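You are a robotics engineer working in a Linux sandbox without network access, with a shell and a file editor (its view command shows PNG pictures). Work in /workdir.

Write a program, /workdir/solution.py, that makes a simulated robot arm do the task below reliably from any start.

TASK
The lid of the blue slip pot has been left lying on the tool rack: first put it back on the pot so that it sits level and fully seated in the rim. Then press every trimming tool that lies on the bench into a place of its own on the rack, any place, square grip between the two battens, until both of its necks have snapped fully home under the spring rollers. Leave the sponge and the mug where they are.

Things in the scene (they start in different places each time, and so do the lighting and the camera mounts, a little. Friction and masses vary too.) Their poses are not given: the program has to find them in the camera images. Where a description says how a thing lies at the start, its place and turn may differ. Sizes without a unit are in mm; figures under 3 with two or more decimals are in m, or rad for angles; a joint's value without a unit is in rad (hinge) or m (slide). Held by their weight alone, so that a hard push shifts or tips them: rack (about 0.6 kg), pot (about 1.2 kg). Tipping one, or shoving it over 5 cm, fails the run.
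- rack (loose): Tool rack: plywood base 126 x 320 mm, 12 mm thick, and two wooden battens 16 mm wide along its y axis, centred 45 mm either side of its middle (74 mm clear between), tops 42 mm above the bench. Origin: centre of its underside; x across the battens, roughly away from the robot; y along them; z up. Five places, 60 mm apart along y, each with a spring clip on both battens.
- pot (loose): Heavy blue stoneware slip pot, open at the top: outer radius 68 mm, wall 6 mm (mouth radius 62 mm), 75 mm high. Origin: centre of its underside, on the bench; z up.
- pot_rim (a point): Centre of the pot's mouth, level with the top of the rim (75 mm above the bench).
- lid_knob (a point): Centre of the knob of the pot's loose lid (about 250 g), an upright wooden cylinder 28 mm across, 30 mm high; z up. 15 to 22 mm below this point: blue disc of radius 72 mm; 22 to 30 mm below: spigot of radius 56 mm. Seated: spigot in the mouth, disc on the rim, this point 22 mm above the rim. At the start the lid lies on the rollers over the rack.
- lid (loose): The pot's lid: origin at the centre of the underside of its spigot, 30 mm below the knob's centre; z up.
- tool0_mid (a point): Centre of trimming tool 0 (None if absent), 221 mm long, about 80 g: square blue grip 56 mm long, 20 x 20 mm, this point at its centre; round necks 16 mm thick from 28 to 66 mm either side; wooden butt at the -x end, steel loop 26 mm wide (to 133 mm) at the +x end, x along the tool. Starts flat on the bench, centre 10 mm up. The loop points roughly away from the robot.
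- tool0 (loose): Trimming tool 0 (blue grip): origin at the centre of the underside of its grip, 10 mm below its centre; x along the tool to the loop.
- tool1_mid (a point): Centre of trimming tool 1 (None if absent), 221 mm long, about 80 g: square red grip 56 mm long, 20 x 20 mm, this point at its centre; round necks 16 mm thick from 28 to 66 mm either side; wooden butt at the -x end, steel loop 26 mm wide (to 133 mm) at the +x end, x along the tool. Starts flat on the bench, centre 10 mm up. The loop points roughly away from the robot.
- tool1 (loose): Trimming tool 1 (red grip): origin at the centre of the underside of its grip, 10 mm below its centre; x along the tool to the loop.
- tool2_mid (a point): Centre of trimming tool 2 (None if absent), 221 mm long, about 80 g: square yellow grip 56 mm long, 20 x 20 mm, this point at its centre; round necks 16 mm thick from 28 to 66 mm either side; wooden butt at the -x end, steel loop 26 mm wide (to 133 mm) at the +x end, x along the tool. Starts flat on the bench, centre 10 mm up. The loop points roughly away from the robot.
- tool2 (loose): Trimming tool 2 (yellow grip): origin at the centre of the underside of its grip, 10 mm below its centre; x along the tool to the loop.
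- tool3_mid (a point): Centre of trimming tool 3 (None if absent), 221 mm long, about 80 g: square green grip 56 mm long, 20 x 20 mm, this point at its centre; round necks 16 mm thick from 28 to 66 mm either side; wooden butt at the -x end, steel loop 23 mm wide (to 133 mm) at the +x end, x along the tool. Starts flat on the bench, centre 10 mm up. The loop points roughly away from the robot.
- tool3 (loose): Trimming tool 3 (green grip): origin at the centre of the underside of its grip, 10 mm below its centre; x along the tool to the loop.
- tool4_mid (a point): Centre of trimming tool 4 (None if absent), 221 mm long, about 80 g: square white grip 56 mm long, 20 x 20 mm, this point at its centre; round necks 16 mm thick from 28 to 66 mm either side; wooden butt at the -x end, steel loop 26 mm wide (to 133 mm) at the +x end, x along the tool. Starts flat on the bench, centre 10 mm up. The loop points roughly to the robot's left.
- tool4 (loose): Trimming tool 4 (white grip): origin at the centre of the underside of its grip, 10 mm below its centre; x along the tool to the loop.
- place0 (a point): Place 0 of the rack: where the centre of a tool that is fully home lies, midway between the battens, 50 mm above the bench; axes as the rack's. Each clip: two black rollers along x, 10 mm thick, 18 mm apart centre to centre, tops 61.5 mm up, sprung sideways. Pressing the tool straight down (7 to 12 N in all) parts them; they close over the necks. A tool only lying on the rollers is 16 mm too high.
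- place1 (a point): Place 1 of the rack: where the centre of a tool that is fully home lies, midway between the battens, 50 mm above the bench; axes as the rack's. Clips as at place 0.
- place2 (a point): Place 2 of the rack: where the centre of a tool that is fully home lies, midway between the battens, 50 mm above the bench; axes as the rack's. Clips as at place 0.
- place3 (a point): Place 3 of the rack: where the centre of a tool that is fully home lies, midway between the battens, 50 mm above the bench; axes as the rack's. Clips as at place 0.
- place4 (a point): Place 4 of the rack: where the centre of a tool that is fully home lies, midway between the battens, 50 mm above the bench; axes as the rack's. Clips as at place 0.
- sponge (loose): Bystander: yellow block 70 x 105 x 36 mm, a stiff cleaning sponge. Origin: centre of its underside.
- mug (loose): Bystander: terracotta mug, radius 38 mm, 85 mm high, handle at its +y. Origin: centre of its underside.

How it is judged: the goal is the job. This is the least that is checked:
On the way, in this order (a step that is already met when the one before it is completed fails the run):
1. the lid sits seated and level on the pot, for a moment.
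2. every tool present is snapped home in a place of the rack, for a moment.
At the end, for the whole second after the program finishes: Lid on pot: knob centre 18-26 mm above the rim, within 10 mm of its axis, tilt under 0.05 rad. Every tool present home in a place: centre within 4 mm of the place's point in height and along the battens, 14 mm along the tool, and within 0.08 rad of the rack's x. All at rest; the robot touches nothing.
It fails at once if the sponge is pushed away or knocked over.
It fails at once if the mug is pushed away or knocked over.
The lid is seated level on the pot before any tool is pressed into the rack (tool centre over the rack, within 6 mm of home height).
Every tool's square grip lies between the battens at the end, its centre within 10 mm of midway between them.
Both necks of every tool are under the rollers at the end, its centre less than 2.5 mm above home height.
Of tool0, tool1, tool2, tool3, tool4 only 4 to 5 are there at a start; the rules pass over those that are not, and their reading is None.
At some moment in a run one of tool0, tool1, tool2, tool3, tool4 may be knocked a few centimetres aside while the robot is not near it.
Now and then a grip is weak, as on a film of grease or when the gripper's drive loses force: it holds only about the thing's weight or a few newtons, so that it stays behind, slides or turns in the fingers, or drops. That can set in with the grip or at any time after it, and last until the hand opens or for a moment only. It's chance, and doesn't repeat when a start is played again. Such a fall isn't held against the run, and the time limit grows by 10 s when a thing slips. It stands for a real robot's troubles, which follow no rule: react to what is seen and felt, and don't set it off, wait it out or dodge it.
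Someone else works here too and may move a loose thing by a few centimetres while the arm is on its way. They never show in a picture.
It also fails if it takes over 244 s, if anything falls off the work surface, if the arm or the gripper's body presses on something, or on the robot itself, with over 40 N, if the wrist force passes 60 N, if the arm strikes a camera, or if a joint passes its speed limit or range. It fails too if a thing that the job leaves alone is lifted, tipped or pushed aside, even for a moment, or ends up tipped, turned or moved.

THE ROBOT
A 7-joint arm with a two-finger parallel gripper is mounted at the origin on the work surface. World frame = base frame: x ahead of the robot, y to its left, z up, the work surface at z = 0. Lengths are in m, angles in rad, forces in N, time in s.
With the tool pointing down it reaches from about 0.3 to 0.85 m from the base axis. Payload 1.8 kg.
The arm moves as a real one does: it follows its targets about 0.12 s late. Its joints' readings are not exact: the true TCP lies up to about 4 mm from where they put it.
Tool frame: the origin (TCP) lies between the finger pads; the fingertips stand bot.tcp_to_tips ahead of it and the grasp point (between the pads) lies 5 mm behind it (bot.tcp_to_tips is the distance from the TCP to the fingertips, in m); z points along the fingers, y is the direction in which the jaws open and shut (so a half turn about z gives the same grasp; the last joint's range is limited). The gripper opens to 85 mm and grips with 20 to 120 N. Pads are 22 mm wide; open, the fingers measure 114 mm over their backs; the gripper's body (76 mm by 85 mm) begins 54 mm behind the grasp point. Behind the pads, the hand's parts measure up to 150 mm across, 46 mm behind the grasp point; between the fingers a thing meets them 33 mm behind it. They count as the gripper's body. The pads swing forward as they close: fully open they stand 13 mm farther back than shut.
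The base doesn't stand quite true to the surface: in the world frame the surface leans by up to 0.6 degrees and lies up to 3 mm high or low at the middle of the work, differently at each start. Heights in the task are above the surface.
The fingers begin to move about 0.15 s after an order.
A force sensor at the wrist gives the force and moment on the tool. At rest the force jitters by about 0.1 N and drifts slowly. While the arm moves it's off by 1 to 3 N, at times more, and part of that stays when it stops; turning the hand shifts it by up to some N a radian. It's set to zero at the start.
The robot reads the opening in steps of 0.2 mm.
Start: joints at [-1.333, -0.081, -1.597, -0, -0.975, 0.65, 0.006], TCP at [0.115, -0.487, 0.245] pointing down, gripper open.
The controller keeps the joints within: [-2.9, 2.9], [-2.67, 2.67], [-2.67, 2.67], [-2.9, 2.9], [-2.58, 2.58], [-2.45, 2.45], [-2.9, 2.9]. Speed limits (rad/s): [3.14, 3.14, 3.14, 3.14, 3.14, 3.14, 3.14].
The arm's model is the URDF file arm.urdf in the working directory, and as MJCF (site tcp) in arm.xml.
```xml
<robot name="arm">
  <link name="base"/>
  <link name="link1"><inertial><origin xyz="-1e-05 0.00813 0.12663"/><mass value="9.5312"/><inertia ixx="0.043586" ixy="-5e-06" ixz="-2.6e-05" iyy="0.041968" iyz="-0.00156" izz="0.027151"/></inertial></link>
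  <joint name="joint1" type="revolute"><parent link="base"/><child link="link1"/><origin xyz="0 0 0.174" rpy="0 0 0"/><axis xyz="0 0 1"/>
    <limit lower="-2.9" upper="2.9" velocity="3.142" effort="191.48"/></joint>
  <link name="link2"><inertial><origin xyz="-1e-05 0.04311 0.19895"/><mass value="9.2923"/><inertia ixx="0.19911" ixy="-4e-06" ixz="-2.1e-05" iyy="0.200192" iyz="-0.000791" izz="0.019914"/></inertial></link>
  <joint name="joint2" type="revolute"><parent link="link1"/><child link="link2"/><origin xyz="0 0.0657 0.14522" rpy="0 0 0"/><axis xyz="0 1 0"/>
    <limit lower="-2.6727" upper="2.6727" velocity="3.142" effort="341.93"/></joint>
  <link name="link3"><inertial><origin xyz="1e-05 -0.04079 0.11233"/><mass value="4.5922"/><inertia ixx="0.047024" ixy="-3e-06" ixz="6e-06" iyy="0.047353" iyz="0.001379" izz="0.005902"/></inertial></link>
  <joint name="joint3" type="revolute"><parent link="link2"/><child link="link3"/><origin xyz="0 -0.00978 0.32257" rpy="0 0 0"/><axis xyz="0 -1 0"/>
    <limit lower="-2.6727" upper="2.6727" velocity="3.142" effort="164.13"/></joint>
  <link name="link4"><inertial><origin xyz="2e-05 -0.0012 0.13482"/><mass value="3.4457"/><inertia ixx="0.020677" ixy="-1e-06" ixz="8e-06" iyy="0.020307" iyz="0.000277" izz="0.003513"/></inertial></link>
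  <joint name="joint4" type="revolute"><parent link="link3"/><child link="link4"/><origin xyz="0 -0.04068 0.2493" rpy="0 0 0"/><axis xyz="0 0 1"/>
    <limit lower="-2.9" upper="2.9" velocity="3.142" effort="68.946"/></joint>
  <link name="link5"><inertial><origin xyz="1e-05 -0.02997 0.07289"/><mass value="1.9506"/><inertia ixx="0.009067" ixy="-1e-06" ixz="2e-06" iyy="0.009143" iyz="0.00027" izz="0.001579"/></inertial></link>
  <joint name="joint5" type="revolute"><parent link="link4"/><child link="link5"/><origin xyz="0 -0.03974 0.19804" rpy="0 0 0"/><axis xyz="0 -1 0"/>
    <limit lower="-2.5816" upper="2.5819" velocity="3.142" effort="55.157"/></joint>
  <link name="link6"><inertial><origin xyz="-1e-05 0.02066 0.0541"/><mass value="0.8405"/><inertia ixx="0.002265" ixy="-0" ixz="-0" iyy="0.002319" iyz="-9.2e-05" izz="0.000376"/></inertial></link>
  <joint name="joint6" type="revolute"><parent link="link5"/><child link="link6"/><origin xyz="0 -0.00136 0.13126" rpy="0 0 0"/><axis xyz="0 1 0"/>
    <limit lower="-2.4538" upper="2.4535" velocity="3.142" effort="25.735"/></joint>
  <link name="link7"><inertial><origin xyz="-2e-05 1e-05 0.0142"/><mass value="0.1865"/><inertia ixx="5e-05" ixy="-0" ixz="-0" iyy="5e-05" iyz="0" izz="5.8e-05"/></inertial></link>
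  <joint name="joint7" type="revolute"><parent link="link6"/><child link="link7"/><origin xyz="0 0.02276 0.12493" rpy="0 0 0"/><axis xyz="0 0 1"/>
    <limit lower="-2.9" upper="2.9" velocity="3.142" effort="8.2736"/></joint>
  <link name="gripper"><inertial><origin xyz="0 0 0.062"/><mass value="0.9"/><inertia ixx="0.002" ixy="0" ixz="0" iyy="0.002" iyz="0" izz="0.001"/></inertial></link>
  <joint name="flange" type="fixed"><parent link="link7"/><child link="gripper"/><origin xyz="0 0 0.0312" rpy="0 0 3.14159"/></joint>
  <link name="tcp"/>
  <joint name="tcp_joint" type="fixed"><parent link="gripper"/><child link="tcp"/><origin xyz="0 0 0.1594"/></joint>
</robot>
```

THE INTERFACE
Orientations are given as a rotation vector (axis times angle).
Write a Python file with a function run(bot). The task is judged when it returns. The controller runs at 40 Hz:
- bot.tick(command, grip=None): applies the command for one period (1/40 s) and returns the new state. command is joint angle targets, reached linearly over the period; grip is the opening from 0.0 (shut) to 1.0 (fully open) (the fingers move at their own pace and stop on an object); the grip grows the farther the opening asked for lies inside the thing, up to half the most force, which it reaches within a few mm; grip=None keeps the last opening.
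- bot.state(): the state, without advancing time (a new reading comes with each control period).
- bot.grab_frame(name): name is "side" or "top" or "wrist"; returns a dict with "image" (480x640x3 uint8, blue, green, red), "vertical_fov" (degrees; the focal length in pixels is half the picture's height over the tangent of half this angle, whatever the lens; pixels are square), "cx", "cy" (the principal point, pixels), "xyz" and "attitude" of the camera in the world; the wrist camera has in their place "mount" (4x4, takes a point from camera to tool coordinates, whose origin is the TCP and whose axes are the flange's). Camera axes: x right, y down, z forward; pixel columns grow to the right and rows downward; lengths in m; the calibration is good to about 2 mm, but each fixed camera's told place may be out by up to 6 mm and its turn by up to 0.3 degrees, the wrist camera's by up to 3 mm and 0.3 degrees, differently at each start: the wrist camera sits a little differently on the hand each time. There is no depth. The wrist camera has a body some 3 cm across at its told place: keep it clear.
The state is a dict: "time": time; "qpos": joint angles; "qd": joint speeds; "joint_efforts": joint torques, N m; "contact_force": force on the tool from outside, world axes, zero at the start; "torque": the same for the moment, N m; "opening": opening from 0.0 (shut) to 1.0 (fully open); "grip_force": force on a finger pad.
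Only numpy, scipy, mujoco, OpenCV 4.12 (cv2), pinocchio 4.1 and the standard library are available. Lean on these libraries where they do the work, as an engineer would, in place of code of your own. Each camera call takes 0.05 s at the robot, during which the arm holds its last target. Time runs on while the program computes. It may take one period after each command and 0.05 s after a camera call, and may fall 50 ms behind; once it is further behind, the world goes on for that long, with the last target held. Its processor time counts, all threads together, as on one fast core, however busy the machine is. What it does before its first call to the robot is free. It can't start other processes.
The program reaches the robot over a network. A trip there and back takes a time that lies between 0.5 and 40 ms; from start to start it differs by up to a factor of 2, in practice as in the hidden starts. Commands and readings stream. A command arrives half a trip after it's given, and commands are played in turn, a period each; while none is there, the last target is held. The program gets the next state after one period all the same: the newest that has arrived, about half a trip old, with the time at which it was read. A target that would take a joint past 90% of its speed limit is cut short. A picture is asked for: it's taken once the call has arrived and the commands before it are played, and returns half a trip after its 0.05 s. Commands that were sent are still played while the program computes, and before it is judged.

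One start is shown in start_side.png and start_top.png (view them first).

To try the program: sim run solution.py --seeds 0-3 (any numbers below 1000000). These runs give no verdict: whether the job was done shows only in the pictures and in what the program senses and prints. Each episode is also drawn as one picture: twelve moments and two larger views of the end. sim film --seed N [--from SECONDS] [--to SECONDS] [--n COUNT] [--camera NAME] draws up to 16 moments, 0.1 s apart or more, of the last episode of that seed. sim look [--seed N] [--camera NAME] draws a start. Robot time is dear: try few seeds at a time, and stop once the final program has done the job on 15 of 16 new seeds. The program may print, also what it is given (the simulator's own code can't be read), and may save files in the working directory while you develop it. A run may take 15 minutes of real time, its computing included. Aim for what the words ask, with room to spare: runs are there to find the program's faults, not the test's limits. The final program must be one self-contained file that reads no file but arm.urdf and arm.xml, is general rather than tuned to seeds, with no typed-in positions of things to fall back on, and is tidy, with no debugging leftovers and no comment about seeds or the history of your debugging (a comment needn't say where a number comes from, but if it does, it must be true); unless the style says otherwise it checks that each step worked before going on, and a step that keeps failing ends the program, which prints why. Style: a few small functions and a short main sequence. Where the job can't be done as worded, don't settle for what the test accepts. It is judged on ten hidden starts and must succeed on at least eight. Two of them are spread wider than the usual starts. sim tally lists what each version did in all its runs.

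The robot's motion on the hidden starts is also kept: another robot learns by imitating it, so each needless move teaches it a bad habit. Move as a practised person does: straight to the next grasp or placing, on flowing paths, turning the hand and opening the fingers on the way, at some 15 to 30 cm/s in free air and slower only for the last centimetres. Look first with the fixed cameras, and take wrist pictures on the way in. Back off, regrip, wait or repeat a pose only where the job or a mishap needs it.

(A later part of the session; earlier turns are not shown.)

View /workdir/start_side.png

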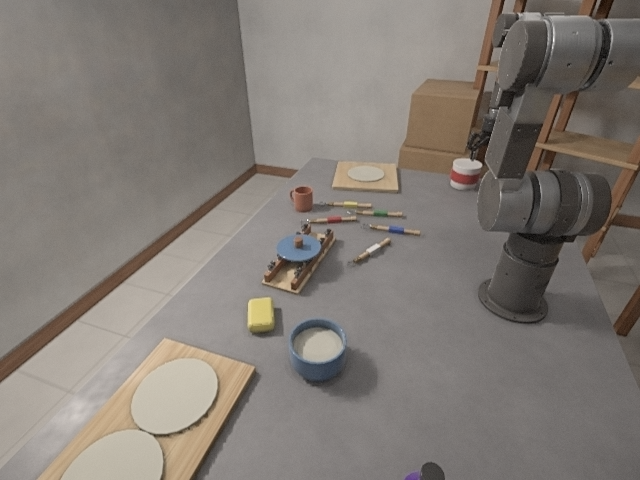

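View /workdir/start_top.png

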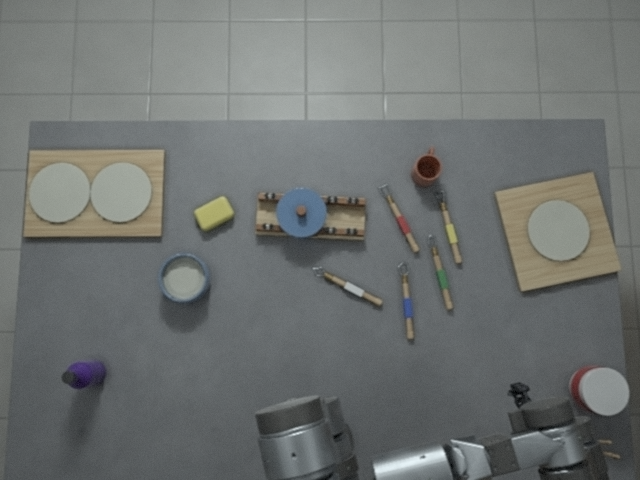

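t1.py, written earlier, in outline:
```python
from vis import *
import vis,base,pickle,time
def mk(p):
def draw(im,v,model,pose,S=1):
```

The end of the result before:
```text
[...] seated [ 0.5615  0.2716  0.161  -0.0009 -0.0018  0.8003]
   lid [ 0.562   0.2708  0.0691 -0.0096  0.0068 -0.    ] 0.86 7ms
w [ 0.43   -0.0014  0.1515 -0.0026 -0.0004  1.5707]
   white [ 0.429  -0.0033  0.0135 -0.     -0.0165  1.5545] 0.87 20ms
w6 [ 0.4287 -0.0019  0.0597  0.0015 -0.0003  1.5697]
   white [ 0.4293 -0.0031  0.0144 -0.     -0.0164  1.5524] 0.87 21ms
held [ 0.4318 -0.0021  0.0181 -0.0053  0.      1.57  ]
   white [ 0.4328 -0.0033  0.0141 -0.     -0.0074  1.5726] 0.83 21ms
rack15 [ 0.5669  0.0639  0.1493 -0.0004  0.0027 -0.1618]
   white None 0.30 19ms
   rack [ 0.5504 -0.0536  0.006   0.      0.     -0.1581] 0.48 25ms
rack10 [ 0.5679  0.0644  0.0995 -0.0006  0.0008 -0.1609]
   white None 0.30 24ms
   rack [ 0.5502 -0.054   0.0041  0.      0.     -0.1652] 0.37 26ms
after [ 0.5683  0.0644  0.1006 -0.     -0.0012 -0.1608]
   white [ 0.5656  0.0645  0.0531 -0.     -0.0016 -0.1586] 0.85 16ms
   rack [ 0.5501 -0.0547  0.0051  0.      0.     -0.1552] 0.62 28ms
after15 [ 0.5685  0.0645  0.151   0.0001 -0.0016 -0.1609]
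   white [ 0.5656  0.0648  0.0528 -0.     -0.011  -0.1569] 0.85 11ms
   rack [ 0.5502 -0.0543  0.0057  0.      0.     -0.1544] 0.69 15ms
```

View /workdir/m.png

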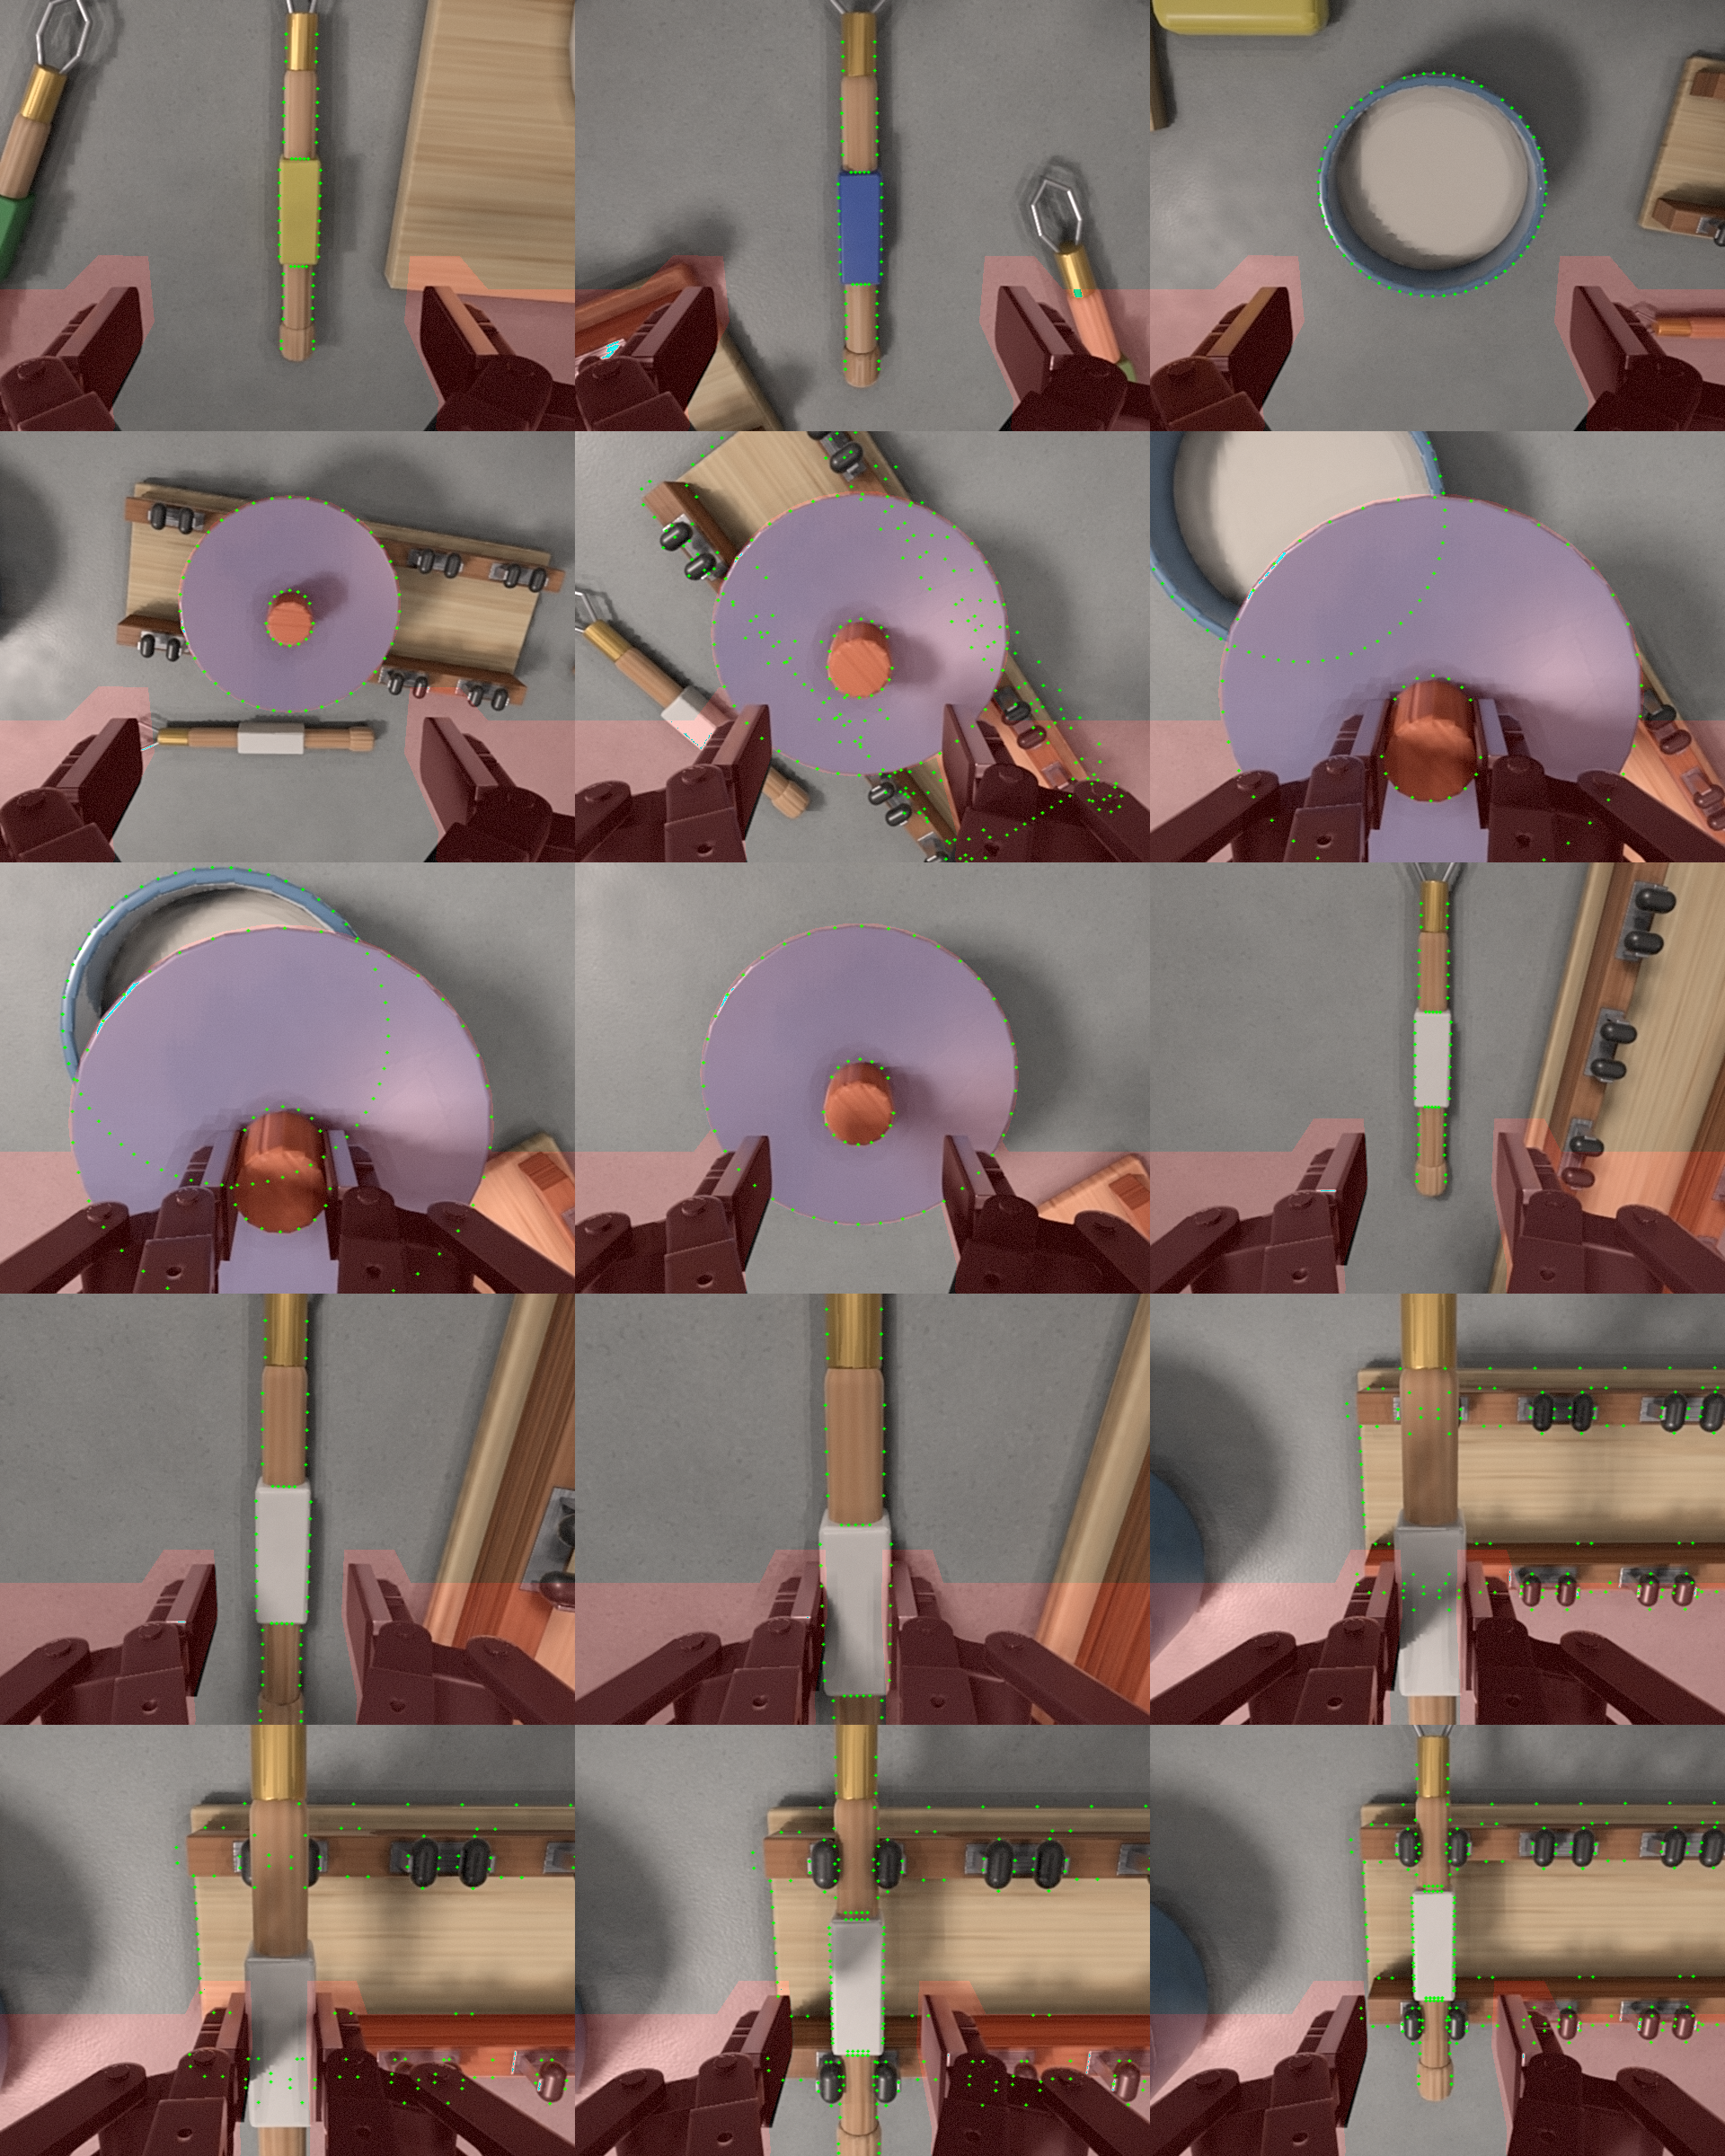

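```bash
cd /workdir; cat > a2.py <<'E'
from t1 import *
from scipy.optimize import least_squares
log,p2=pickle.load(open('d/p2.pkl','rb'));_,p1=pickle.load(open('d/p1.pkl','rb'))
i=p2[10]['i']; print([s['contact_force'].round(1).tolist() for _,_,s in log[i-30:i:3]])
# distortion from bench texture/feature matches between wrist views
sift=cv2.SIFT_create(3000,contrastThreshold=.01)
def line(p,a,b,w,half=5):
    L=cv2.GaussianBlur(np.log(p['image'].astype('f4')+15),(0,0),1)@np.float32(w); a=np.array(a,float);b=np.array(b,float); t=(b-a)/np.linalg.norm(b-a); n=np.array([-t[1],t[0]])
    P=a+np.linspace(0,1,120)[:,None]*(b-a); o=np.arange(-half,half+.01,.25); G=(P[:,None]+o[:,None]*n).astype('f4'); v=cv2.remap(L,G,None,cv2.INTER_LINEAR)
    d=np.abs(v[:,4:]-v[:,:-4]); c=(d-.6*d.max(1)[:,None]).clip(0); return P+(c@o[2:-2]/c.sum(1))[:,None]*n
def k1(p,pts):
    F=240/np.tan(np.radians(p['vertical_fov']/2)); x=(pts-[p['cx'],p['cy']])/F
    def r(a):
        y=x*(1-a[0]*(x**2).sum(1)[:,None]); return (y@[np.cos(a[1]),np.sin(a[1])]-a[2])*F
    t=x[-1]-x[0]; th=np.arctan2(t[0],-t[1]); s=least_squares(r,[0,th,x[0]@[np.cos(th),np.sin(th)]],loss='soft_l1',f_scale=.3); return s.x[0],np.median(abs(s.fun))
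print(k1(p2[12],line(p2[12],(300,91),(635,93),(-1,0,1))))
print(k1(p2[13],line(p2[13],(360,97),(635,99),(-1,0,1))))
print(k1(p2[9],line(p2[9],(574,3),(481,370),(-1,0,1),7)))
print(k1(p1[3],line(p1[3],(475,3),(431,295),(-1,0,1),7)))
print(k1(p1[4],line(p1[4],(515,3),(400,470),(-1,0,1),7)))
print('top',k1(p2[0],line(p2[0],(35,120),(595,117),(1,1,1),4)))
out=[]
for p,pose,z in [(p2[15],pose_at(.5502,-.0543,.004,-.1565),.042),(p2[15],pose_at(.5502,-.0543,.004,-.1565),.0565),(p1[10],pose_at(.5502,-.0543,.004,-.1565),.042)]:
    v,_=mk(p); yy,xx=np.meshgrid(np.arange(.17,-.03,-.00025),np.arange(.07,-.07,-.00025)); P=to_world(pose,np.stack([xx,yy,xx*0+z],-1)); im=cv2.remap(p['image'],v.project(P).astype('f4'),None,1)
    im[::40,::8]=255; im[::8,::40]=255; out.append(im)
p=p2[8];v,_=mk(p); yy,xx=np.meshgrid(np.arange(.1,-.1,-.00025),np.arange(.07,-.07,-.00025)); P=to_world(pose_at(.429,-.0033,.014,1.5545),np.stack([yy,xx,xx*0],-1)); im=cv2.remap(p['image'],v.project(P).astype('f4'),None,1); im[::40,::8]=255; im[::8,::40]=255; out.append(im)
cv2.imwrite('m.png',np.vstack([np.hstack(out[:2]),np.hstack(out[2:])]))
E
python a2.py
```

View /workdir/m.png

```text
[[-0.8, -1.8, -0.3], [-0.8, -1.9, -0.4], [-0.9, -2.2, 0.5], [0.2, -2.2, 8.7], [2.2, -3.5, 14.9], [-0.1, -3.0, 19.2], [0.0, -2.7, 11.8], [-0.1, -2.6, 11.3], [-0.2, -2.8, 11.1], [-0.1, -2.9, 11.0]]
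(np.float64(0.011518148972334254), np.float64(0.17662350324620013))
(np.float64(-0.10829755984927339), np.float64(0.11962260117149387))
(np.float64(0.07380536424276164), np.float64(0.11716216983858829))
(np.float64(0.035744003161202895), np.float64(0.11209032335032476))
(np.float64(-0.0022672026695734447), np.float64(0.07389708641868892))
top (np.float64(0.02999009273709413), np.float64(0.20137239090046732))
```

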